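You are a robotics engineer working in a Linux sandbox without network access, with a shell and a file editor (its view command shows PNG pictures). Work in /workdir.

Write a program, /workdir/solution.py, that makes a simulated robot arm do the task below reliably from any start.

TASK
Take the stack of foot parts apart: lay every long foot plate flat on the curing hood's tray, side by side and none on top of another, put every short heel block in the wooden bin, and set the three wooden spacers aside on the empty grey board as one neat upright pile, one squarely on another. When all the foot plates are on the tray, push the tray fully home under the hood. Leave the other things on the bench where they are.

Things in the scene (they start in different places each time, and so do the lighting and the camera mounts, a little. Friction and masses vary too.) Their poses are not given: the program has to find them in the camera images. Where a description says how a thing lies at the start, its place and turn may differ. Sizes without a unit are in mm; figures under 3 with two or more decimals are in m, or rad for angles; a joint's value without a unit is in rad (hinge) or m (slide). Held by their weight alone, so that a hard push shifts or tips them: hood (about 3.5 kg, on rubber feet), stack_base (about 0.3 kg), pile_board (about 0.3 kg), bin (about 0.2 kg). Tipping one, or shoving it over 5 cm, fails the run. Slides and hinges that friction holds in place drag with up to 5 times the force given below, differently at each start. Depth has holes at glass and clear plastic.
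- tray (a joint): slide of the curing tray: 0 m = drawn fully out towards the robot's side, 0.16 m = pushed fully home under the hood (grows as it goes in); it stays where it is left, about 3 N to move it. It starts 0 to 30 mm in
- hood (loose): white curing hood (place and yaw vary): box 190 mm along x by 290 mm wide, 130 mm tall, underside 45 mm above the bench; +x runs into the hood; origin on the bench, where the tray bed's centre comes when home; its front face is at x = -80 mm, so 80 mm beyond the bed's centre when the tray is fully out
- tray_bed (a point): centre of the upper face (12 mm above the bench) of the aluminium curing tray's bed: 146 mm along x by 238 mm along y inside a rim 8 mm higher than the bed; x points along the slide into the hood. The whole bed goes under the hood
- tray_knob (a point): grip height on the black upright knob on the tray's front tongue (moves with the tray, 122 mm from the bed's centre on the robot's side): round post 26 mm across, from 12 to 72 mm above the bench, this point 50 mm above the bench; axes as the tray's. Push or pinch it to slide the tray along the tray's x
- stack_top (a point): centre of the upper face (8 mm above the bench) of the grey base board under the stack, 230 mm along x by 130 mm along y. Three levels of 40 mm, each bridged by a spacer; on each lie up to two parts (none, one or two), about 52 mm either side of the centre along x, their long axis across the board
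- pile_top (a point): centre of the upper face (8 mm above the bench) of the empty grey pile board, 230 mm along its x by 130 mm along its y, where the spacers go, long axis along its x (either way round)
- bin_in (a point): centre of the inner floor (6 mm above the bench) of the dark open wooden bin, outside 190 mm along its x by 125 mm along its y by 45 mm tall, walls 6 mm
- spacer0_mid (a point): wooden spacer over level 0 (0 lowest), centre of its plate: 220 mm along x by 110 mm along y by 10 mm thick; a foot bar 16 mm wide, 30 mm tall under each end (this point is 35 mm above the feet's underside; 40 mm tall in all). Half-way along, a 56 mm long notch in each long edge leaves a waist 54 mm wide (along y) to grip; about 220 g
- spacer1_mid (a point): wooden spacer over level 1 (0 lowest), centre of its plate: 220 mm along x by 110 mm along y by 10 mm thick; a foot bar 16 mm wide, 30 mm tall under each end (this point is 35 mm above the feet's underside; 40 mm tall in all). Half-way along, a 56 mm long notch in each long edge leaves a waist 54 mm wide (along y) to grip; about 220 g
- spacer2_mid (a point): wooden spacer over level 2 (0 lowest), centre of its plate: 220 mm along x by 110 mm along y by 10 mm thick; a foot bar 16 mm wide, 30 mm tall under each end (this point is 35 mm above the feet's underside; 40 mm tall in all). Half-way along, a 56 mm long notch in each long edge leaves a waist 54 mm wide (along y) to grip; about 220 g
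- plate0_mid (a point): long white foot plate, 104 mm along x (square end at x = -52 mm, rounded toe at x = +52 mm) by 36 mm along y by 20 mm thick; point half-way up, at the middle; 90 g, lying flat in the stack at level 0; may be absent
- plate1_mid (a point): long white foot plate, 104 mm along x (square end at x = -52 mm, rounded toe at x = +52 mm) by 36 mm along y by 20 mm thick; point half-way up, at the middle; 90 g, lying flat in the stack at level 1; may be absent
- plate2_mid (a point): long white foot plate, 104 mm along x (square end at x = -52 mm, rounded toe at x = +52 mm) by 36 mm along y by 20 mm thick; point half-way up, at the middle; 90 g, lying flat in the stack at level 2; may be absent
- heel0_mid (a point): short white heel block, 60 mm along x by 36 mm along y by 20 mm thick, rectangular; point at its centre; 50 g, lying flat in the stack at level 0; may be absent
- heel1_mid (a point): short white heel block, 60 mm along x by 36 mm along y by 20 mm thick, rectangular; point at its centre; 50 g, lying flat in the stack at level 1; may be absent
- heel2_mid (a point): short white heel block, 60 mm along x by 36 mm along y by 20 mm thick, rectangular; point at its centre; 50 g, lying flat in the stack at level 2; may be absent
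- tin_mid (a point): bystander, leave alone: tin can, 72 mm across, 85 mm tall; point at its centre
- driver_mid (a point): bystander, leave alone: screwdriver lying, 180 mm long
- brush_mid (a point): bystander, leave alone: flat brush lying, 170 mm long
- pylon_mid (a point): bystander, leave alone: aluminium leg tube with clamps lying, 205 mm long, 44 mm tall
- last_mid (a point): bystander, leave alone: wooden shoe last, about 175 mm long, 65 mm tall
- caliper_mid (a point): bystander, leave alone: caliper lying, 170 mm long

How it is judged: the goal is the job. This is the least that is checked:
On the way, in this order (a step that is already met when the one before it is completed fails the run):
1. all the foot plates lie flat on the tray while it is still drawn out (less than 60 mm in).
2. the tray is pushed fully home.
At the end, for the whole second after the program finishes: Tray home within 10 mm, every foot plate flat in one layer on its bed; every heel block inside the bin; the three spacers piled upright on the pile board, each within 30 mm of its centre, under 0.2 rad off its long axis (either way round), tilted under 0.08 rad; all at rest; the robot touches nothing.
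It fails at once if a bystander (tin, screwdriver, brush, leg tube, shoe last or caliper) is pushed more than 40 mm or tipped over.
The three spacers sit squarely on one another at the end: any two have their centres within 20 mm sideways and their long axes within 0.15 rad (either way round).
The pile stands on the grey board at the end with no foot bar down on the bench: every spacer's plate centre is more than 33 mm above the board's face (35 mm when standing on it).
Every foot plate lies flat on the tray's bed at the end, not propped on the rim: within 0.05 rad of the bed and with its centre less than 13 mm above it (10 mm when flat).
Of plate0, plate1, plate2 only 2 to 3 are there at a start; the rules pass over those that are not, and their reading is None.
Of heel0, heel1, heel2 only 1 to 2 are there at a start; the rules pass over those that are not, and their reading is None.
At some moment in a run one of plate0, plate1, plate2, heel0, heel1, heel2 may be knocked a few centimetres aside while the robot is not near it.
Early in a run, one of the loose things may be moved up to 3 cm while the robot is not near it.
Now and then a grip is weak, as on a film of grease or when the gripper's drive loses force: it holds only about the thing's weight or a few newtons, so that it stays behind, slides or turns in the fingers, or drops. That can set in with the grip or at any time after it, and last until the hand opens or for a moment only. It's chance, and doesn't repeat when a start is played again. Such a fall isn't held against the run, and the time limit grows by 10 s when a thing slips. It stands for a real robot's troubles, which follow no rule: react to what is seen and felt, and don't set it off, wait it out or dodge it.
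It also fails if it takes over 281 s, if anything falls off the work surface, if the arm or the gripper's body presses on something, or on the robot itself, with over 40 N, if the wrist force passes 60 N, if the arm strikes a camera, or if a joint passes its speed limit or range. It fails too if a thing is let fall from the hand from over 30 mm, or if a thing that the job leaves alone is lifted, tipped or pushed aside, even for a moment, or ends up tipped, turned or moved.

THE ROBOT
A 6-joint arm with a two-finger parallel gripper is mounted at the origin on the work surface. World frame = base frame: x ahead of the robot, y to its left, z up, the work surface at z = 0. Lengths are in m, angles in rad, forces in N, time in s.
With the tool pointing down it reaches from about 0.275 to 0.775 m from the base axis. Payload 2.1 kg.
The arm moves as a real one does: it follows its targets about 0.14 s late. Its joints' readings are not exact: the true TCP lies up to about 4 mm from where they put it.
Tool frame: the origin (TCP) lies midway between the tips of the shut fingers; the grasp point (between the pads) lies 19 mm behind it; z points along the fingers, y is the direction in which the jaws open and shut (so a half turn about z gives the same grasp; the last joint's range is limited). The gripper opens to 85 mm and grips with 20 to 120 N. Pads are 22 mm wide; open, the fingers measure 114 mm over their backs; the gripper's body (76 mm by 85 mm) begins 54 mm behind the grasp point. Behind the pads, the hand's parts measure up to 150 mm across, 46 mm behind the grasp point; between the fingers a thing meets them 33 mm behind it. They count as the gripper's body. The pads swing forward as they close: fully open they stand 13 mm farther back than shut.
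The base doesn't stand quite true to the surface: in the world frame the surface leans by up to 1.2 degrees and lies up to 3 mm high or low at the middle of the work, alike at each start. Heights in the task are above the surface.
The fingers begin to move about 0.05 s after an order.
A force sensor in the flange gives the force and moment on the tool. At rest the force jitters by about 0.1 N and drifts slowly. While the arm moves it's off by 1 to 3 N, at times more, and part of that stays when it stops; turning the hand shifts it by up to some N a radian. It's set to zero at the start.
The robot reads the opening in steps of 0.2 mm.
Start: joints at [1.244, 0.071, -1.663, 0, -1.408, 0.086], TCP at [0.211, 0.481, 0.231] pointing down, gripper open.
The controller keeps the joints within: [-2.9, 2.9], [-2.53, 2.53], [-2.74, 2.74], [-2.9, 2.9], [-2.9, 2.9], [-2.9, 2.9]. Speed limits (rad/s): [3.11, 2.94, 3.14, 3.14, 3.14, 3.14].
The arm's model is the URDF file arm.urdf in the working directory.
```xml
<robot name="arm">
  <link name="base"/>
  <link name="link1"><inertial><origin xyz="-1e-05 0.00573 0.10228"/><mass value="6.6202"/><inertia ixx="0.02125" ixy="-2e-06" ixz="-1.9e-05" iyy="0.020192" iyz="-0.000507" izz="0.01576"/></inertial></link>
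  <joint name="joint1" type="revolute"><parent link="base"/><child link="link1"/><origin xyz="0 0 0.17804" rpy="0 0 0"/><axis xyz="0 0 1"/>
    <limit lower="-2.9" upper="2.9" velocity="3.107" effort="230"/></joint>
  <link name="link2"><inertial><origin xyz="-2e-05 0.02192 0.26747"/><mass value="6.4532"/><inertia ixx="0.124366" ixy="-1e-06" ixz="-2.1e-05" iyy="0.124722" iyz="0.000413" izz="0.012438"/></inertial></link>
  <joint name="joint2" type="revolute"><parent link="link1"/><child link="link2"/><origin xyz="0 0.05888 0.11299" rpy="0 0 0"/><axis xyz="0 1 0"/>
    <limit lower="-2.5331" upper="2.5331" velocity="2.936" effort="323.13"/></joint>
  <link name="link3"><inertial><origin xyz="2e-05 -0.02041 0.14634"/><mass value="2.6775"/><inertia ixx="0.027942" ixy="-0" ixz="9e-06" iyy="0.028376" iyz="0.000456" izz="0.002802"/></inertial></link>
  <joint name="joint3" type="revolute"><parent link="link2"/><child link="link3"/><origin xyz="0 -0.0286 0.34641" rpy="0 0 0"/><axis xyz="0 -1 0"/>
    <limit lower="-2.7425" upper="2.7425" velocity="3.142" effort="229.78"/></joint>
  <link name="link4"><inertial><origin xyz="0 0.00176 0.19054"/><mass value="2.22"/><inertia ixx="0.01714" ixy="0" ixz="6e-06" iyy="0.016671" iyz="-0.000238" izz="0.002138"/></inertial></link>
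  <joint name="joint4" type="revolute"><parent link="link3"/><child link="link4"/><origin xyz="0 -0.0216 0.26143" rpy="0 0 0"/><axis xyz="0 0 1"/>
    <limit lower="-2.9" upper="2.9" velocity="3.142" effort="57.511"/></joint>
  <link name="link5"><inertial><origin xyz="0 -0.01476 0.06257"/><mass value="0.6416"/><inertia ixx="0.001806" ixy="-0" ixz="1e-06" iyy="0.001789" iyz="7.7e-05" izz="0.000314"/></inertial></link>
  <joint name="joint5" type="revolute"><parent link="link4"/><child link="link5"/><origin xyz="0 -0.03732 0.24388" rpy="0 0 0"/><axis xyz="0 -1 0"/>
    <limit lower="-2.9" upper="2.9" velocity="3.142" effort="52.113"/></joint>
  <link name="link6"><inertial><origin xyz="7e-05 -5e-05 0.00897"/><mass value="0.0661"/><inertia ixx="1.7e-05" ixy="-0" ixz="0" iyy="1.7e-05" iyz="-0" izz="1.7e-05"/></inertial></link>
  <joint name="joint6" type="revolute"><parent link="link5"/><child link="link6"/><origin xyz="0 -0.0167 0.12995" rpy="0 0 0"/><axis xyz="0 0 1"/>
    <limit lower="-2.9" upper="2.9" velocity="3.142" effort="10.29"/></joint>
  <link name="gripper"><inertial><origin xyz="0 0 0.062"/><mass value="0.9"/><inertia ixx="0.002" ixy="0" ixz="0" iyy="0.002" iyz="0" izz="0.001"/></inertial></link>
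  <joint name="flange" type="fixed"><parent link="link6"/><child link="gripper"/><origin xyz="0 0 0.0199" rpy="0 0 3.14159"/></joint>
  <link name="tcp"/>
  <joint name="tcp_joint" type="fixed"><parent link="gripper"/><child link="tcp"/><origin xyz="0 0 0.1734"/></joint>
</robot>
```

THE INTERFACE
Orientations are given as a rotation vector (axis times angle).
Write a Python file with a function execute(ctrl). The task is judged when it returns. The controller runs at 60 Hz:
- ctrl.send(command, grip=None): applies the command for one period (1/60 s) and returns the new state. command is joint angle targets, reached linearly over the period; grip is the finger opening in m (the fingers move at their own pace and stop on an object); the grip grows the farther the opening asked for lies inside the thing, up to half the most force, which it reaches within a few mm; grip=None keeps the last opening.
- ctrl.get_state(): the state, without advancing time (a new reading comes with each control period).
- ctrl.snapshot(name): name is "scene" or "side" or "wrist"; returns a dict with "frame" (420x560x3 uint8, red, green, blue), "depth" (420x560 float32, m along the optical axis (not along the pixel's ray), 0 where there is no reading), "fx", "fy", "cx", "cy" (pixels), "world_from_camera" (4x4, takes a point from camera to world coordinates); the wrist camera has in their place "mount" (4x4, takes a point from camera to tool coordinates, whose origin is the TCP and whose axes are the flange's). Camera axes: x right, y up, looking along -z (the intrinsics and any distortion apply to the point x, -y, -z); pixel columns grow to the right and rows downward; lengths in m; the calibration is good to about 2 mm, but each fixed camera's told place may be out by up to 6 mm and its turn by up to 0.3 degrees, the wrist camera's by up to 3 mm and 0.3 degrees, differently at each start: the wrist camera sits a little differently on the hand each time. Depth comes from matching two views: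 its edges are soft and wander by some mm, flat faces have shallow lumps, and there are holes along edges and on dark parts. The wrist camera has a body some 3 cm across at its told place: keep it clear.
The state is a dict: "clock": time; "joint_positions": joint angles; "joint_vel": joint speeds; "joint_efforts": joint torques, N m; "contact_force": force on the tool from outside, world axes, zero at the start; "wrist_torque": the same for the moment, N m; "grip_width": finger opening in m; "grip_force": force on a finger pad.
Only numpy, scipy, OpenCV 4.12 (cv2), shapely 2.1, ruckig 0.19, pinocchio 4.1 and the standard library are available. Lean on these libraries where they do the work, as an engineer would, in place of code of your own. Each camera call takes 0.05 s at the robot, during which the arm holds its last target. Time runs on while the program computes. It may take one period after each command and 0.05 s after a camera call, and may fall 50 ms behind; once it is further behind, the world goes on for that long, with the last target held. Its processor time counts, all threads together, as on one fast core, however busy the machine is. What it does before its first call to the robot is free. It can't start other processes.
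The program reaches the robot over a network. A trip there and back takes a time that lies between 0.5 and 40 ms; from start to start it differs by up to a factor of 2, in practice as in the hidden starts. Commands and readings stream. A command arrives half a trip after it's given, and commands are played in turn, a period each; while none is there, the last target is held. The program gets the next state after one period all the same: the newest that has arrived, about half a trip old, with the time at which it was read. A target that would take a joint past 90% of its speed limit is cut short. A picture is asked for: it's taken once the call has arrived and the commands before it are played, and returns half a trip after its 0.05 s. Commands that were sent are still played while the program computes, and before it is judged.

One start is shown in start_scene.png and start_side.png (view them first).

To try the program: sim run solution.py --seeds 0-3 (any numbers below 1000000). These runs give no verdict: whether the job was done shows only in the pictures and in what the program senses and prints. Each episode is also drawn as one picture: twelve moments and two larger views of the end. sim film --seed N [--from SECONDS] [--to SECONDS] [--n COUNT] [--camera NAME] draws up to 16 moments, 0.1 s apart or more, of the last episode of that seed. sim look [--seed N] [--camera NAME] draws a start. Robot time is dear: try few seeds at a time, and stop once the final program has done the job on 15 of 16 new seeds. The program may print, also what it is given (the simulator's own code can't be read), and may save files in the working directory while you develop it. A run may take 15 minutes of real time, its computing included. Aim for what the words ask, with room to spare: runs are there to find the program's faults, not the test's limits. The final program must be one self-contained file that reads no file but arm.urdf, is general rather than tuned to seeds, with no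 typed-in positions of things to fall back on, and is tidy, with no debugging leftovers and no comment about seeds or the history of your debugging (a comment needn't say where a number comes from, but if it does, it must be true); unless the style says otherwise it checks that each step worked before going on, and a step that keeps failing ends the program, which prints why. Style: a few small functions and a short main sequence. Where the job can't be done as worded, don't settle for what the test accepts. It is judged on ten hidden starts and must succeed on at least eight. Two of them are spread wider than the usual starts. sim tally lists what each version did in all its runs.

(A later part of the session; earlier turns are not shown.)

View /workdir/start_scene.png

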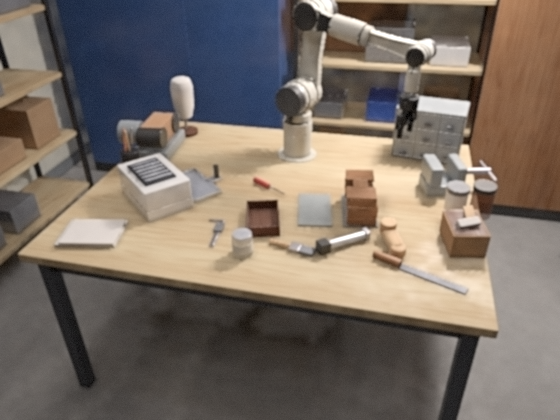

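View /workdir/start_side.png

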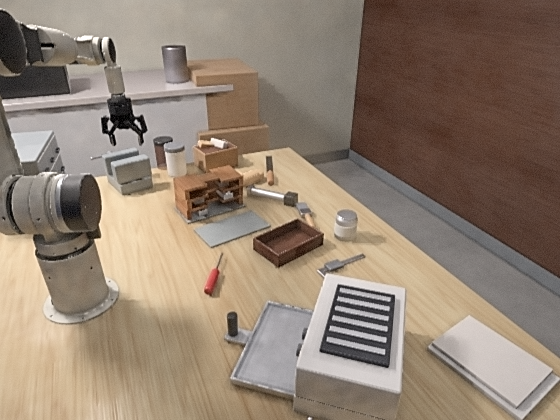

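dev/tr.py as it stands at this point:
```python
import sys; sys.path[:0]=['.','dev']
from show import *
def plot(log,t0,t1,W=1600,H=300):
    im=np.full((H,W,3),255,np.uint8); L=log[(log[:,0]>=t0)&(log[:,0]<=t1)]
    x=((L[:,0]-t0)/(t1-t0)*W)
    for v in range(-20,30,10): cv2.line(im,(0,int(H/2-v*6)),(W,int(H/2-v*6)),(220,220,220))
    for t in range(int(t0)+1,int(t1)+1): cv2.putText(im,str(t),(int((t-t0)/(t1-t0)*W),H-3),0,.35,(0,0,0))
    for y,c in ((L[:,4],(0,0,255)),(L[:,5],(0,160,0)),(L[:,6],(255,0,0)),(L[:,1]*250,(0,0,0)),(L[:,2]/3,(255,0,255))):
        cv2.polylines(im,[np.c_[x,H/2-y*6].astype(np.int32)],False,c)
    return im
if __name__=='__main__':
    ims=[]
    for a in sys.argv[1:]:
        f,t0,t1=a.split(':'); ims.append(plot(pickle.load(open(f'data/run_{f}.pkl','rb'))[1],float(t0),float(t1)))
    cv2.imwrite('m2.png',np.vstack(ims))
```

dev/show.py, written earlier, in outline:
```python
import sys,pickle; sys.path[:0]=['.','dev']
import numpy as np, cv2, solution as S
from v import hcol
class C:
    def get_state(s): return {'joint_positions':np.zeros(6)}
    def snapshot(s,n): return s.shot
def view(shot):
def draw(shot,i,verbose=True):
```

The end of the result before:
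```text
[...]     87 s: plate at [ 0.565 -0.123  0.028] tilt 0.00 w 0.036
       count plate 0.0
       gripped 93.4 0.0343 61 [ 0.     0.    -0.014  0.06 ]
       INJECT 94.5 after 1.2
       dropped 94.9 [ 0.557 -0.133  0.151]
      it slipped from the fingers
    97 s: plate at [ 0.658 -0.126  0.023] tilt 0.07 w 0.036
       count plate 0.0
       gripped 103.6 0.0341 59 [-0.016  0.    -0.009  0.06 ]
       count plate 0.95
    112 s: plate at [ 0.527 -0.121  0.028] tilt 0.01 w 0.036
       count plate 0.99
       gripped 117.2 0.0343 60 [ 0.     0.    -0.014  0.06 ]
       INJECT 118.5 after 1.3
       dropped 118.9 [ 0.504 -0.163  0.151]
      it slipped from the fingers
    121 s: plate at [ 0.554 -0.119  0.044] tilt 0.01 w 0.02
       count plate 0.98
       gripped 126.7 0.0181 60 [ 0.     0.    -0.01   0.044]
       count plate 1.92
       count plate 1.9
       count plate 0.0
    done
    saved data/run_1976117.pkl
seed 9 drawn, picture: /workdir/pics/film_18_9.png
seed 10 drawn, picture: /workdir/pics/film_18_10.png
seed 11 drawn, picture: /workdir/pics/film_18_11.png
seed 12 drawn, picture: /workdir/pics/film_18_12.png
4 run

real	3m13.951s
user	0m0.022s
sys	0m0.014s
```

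```bash
cd /workdir; sim film --seed 12 --from 15 --to 26 --n 12 --camera side; python3 -c "
import cv2,numpy as np
im=[cv2.imread(f'pics/film_18_{i}.png')[675:] for i in (9,10,11,12)]
cv2.imwrite('m.png',cv2.resize(np.vstack([np.hstack(im[:2]),np.hstack(im[2:])]),None,fx=.8,fy=.8,interpolation=cv2.INTER_AREA))"; cp $(ls -t pics/part* | head -1) m2.png
```

View /workdir/m.png

View /workdir/m2.png

```text
picture: /workdir/pics/part_2_12.png
```

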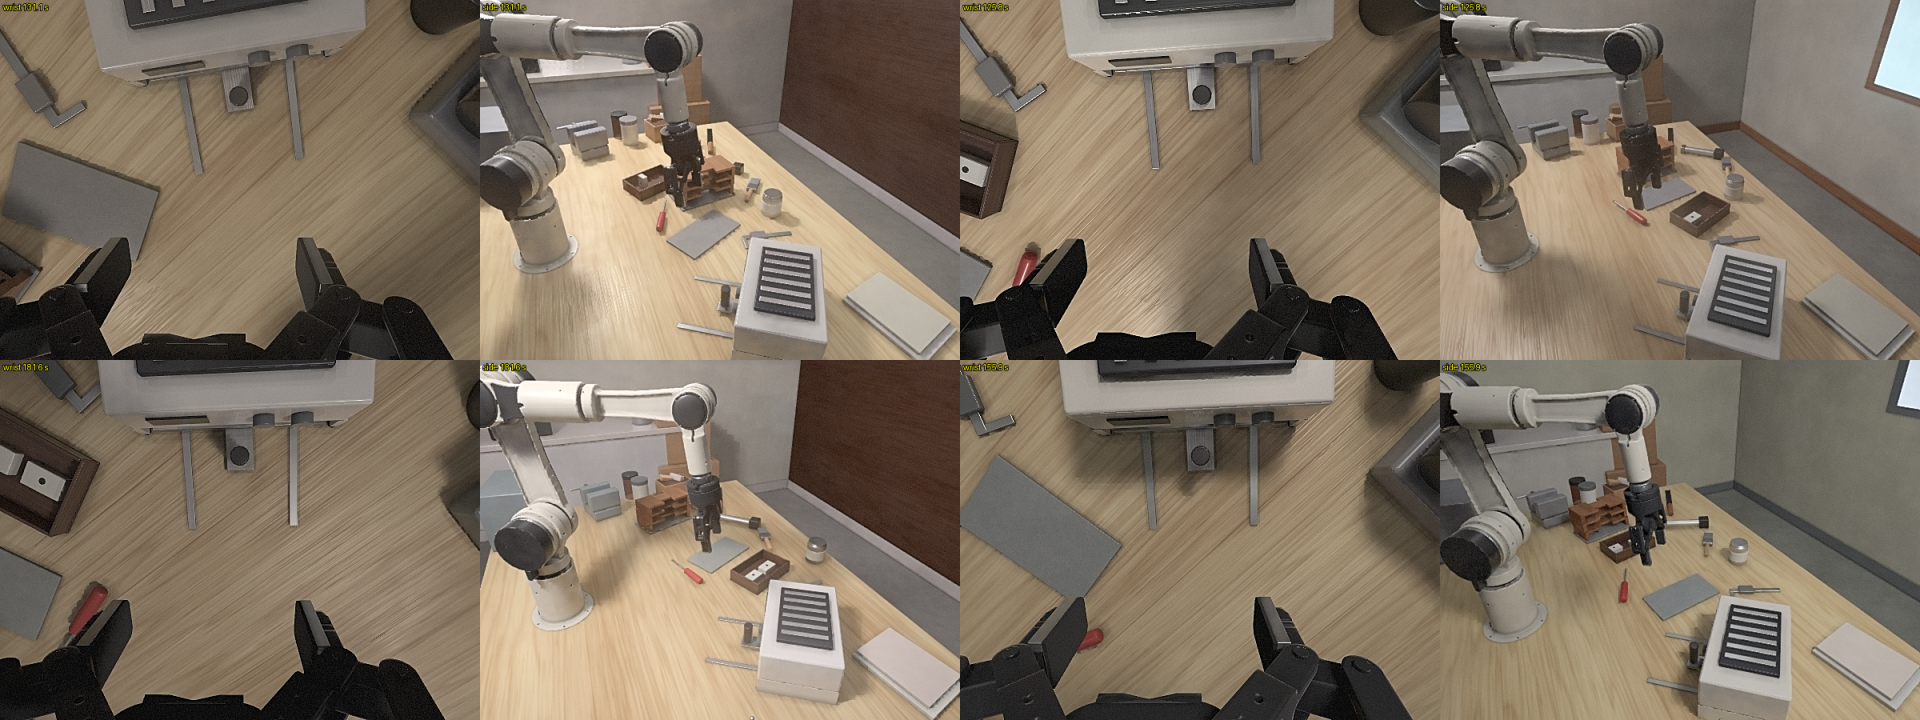

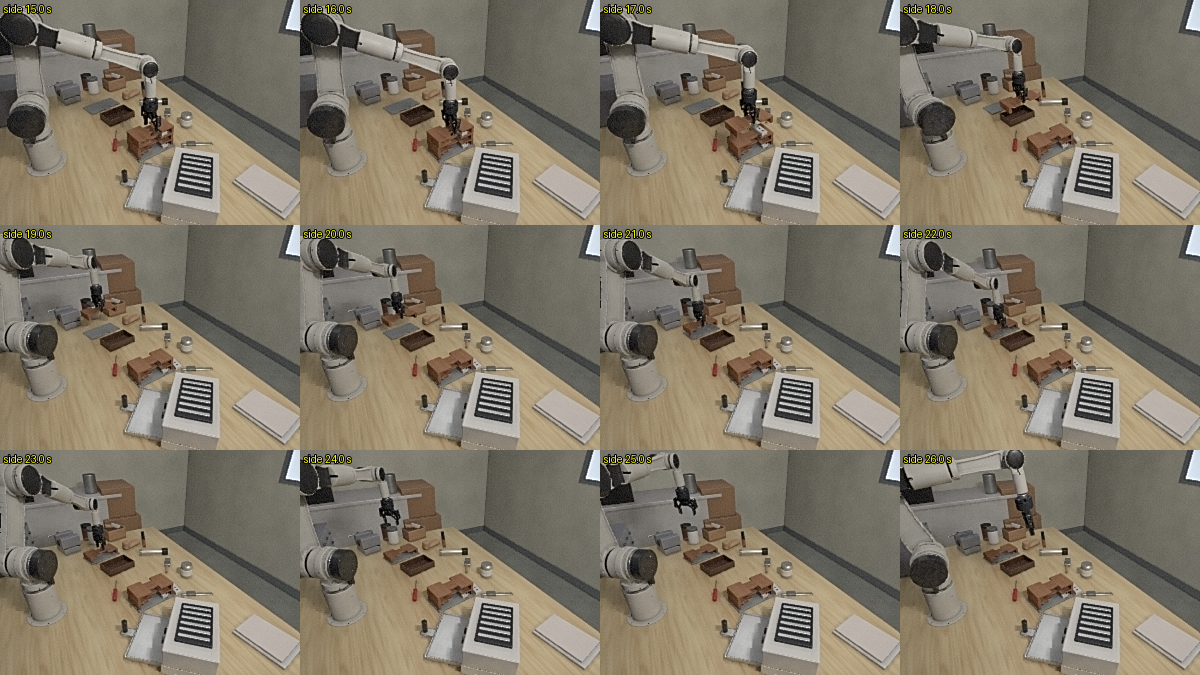

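```bash
cd /workdir; sim film --seed 12 --from 16.6 --to 18.1 --n 16 --camera side; python3 -c "
import cv2,numpy as np,glob,os
f=max(glob.glob('pics/part*'),key=os.path.getmtime); im=cv2.imread(f); print(im.shape)
t=[cv2.resize(im[r*225+80:r*225+180,c*300+100:c*300+220],None,fx=3.5,fy=3.5,interpolation=cv2.INTER_CUBIC) for r in range(4) for c in range(4)]
cv2.imwrite('m.png',np.vstack([np.hstack(t[i:i+4]) for i in range(0,16,4)]))"; python3 dev/tr.py 1976117:15:20
```

View /workdir/m.png

View /workdir/m2.png

```text
picture: /workdir/pics/part_3_12.png
(900, 1200, 3)
```

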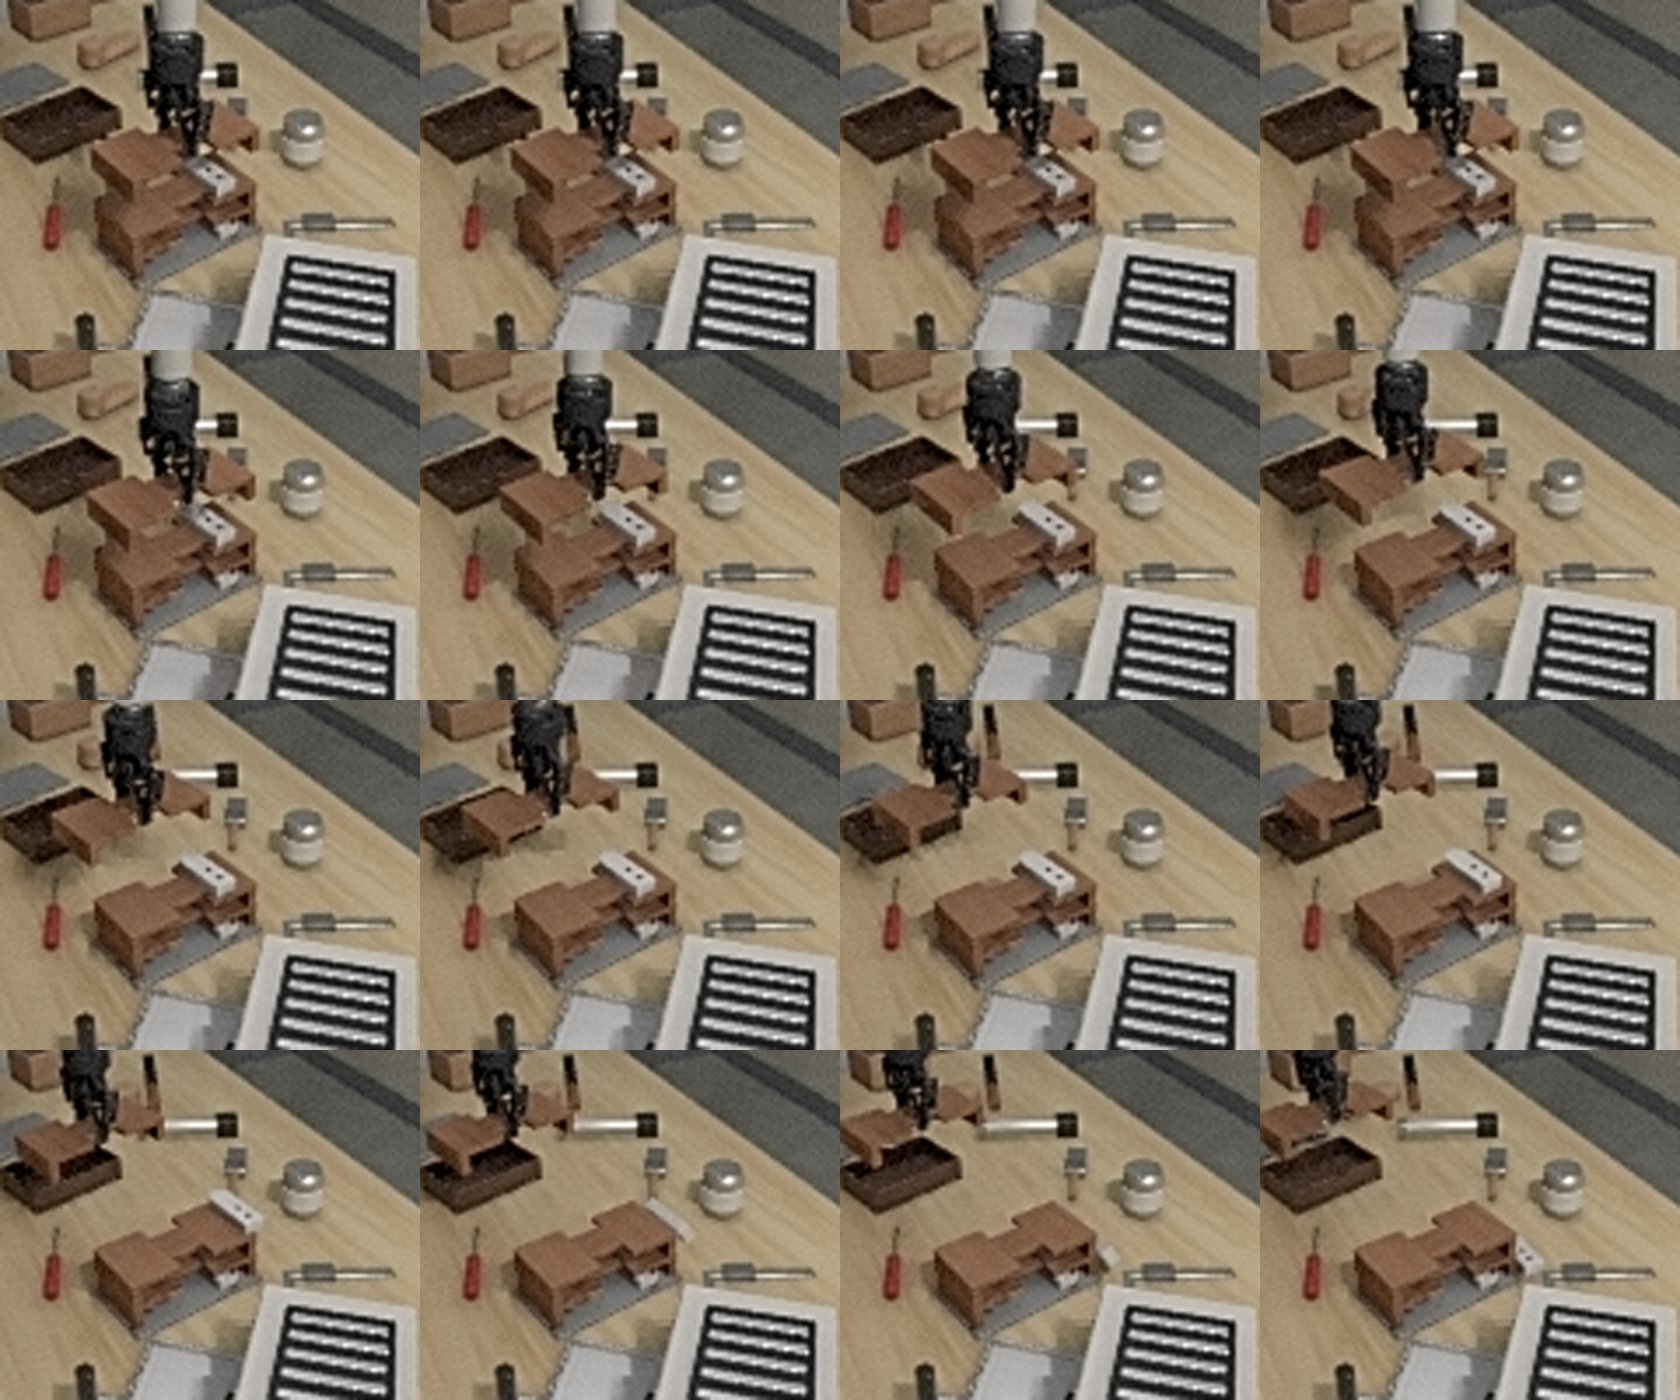

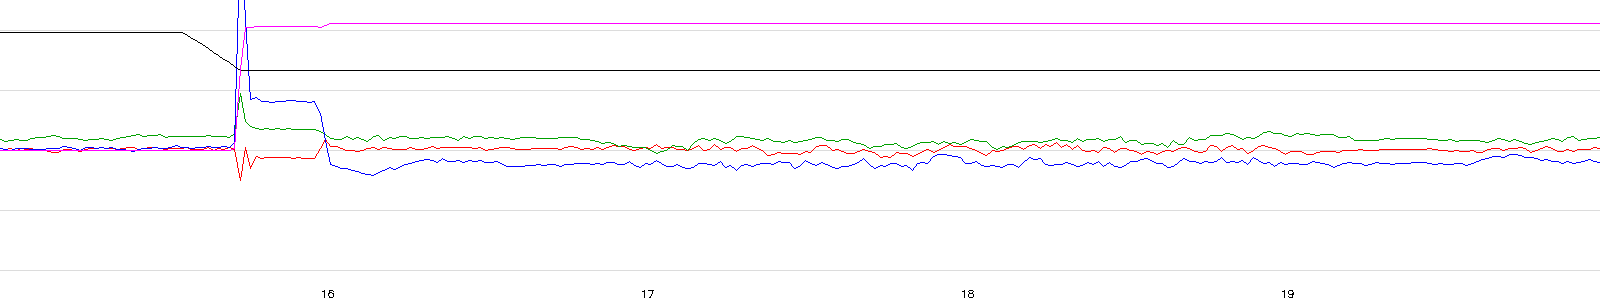

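```bash
cd /workdir; grep -E "count heel|^seed.*ran" log4.txt; cat > dev/moved.py <<'E'
import sys,re,io,contextlib; sys.path[:0]=['.','dev']
from show import *
from multiprocessing import Pool
cv2.setNumThreads(1)
def run(a):
    seed,at,f=a; out=[]
    shots,log=load(f); last={}
    for s in shots:
        t=s['state']['clock']
        if s['state']['grip_width']<.08 or t>75: continue
        v,T=view(s); cam=T@s['mount']
        for n in ('hood','bin','board','stack'):
            g=S.frame(at[n][0],at[n][1],0,at[n][2])
            if S.apart(cam,g@S.frame(-.06*(n=='hood')))>.3: continue
            try:
                with contextlib.redirect_stdout(io.StringIO()): m=S.match(v.points,n,g,.06,np.arange(-.3,.31,.05),.004)
            except S.Failure: continue
            if n in last and S.apart(m,last[n][1])>.013 and not (n=='board' and not v.is_free(m,.05,.05,.03)) : out.append(f'{seed} {n} {last[n][0]:.0f}-{t:.0f}s {S.apart(m,last[n][1])*1e3:.0f}mm {S.heading(m)-S.heading(last[n][1]):.2f}')
            last[n]=(t,m)
    return out
jobs=[]
for lg in sys.argv[1:]:
    for blk in re.split(r'(?m)^(?=seed \d+: )',open(lg).read()):
        if 'saved' in blk: jobs.append((blk.split(':')[0],eval(re.search(r"\{'stack.*\}",blk)[0]),re.search(r'data/\S+',blk)[0]))
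for o in Pool(4).map(run,jobs): print(o)
E
python3 dev/moved.py log2.txt log3.txt log4.txt
```

```text
seed 9: ran (131.09 s, 3.61 s of it while the program computed)
       count heel 0.0
       count heel 0.0
       count heel 0.87
seed 10: ran (125.77 s, 2.92 s of it while the program computed)
       count heel 0.0
       count heel 0.99
seed 11: ran (181.57 s, 4.3 s of it while the program computed)
       count heel 0.0
       count heel 0.95
       count heel 0.97
       count heel 1.98
seed 12: ran (155.92 s, 3.81 s of it while the program computed)
       count heel 0.0
       count heel 0.88
       count heel 1.92
[]
[]
[]
[]
['seed 8 stack 2-3s 18mm 0.05', 'seed 8 hood 7-47s 51mm 0.00']
[]
[]
[]
[]
[]
```

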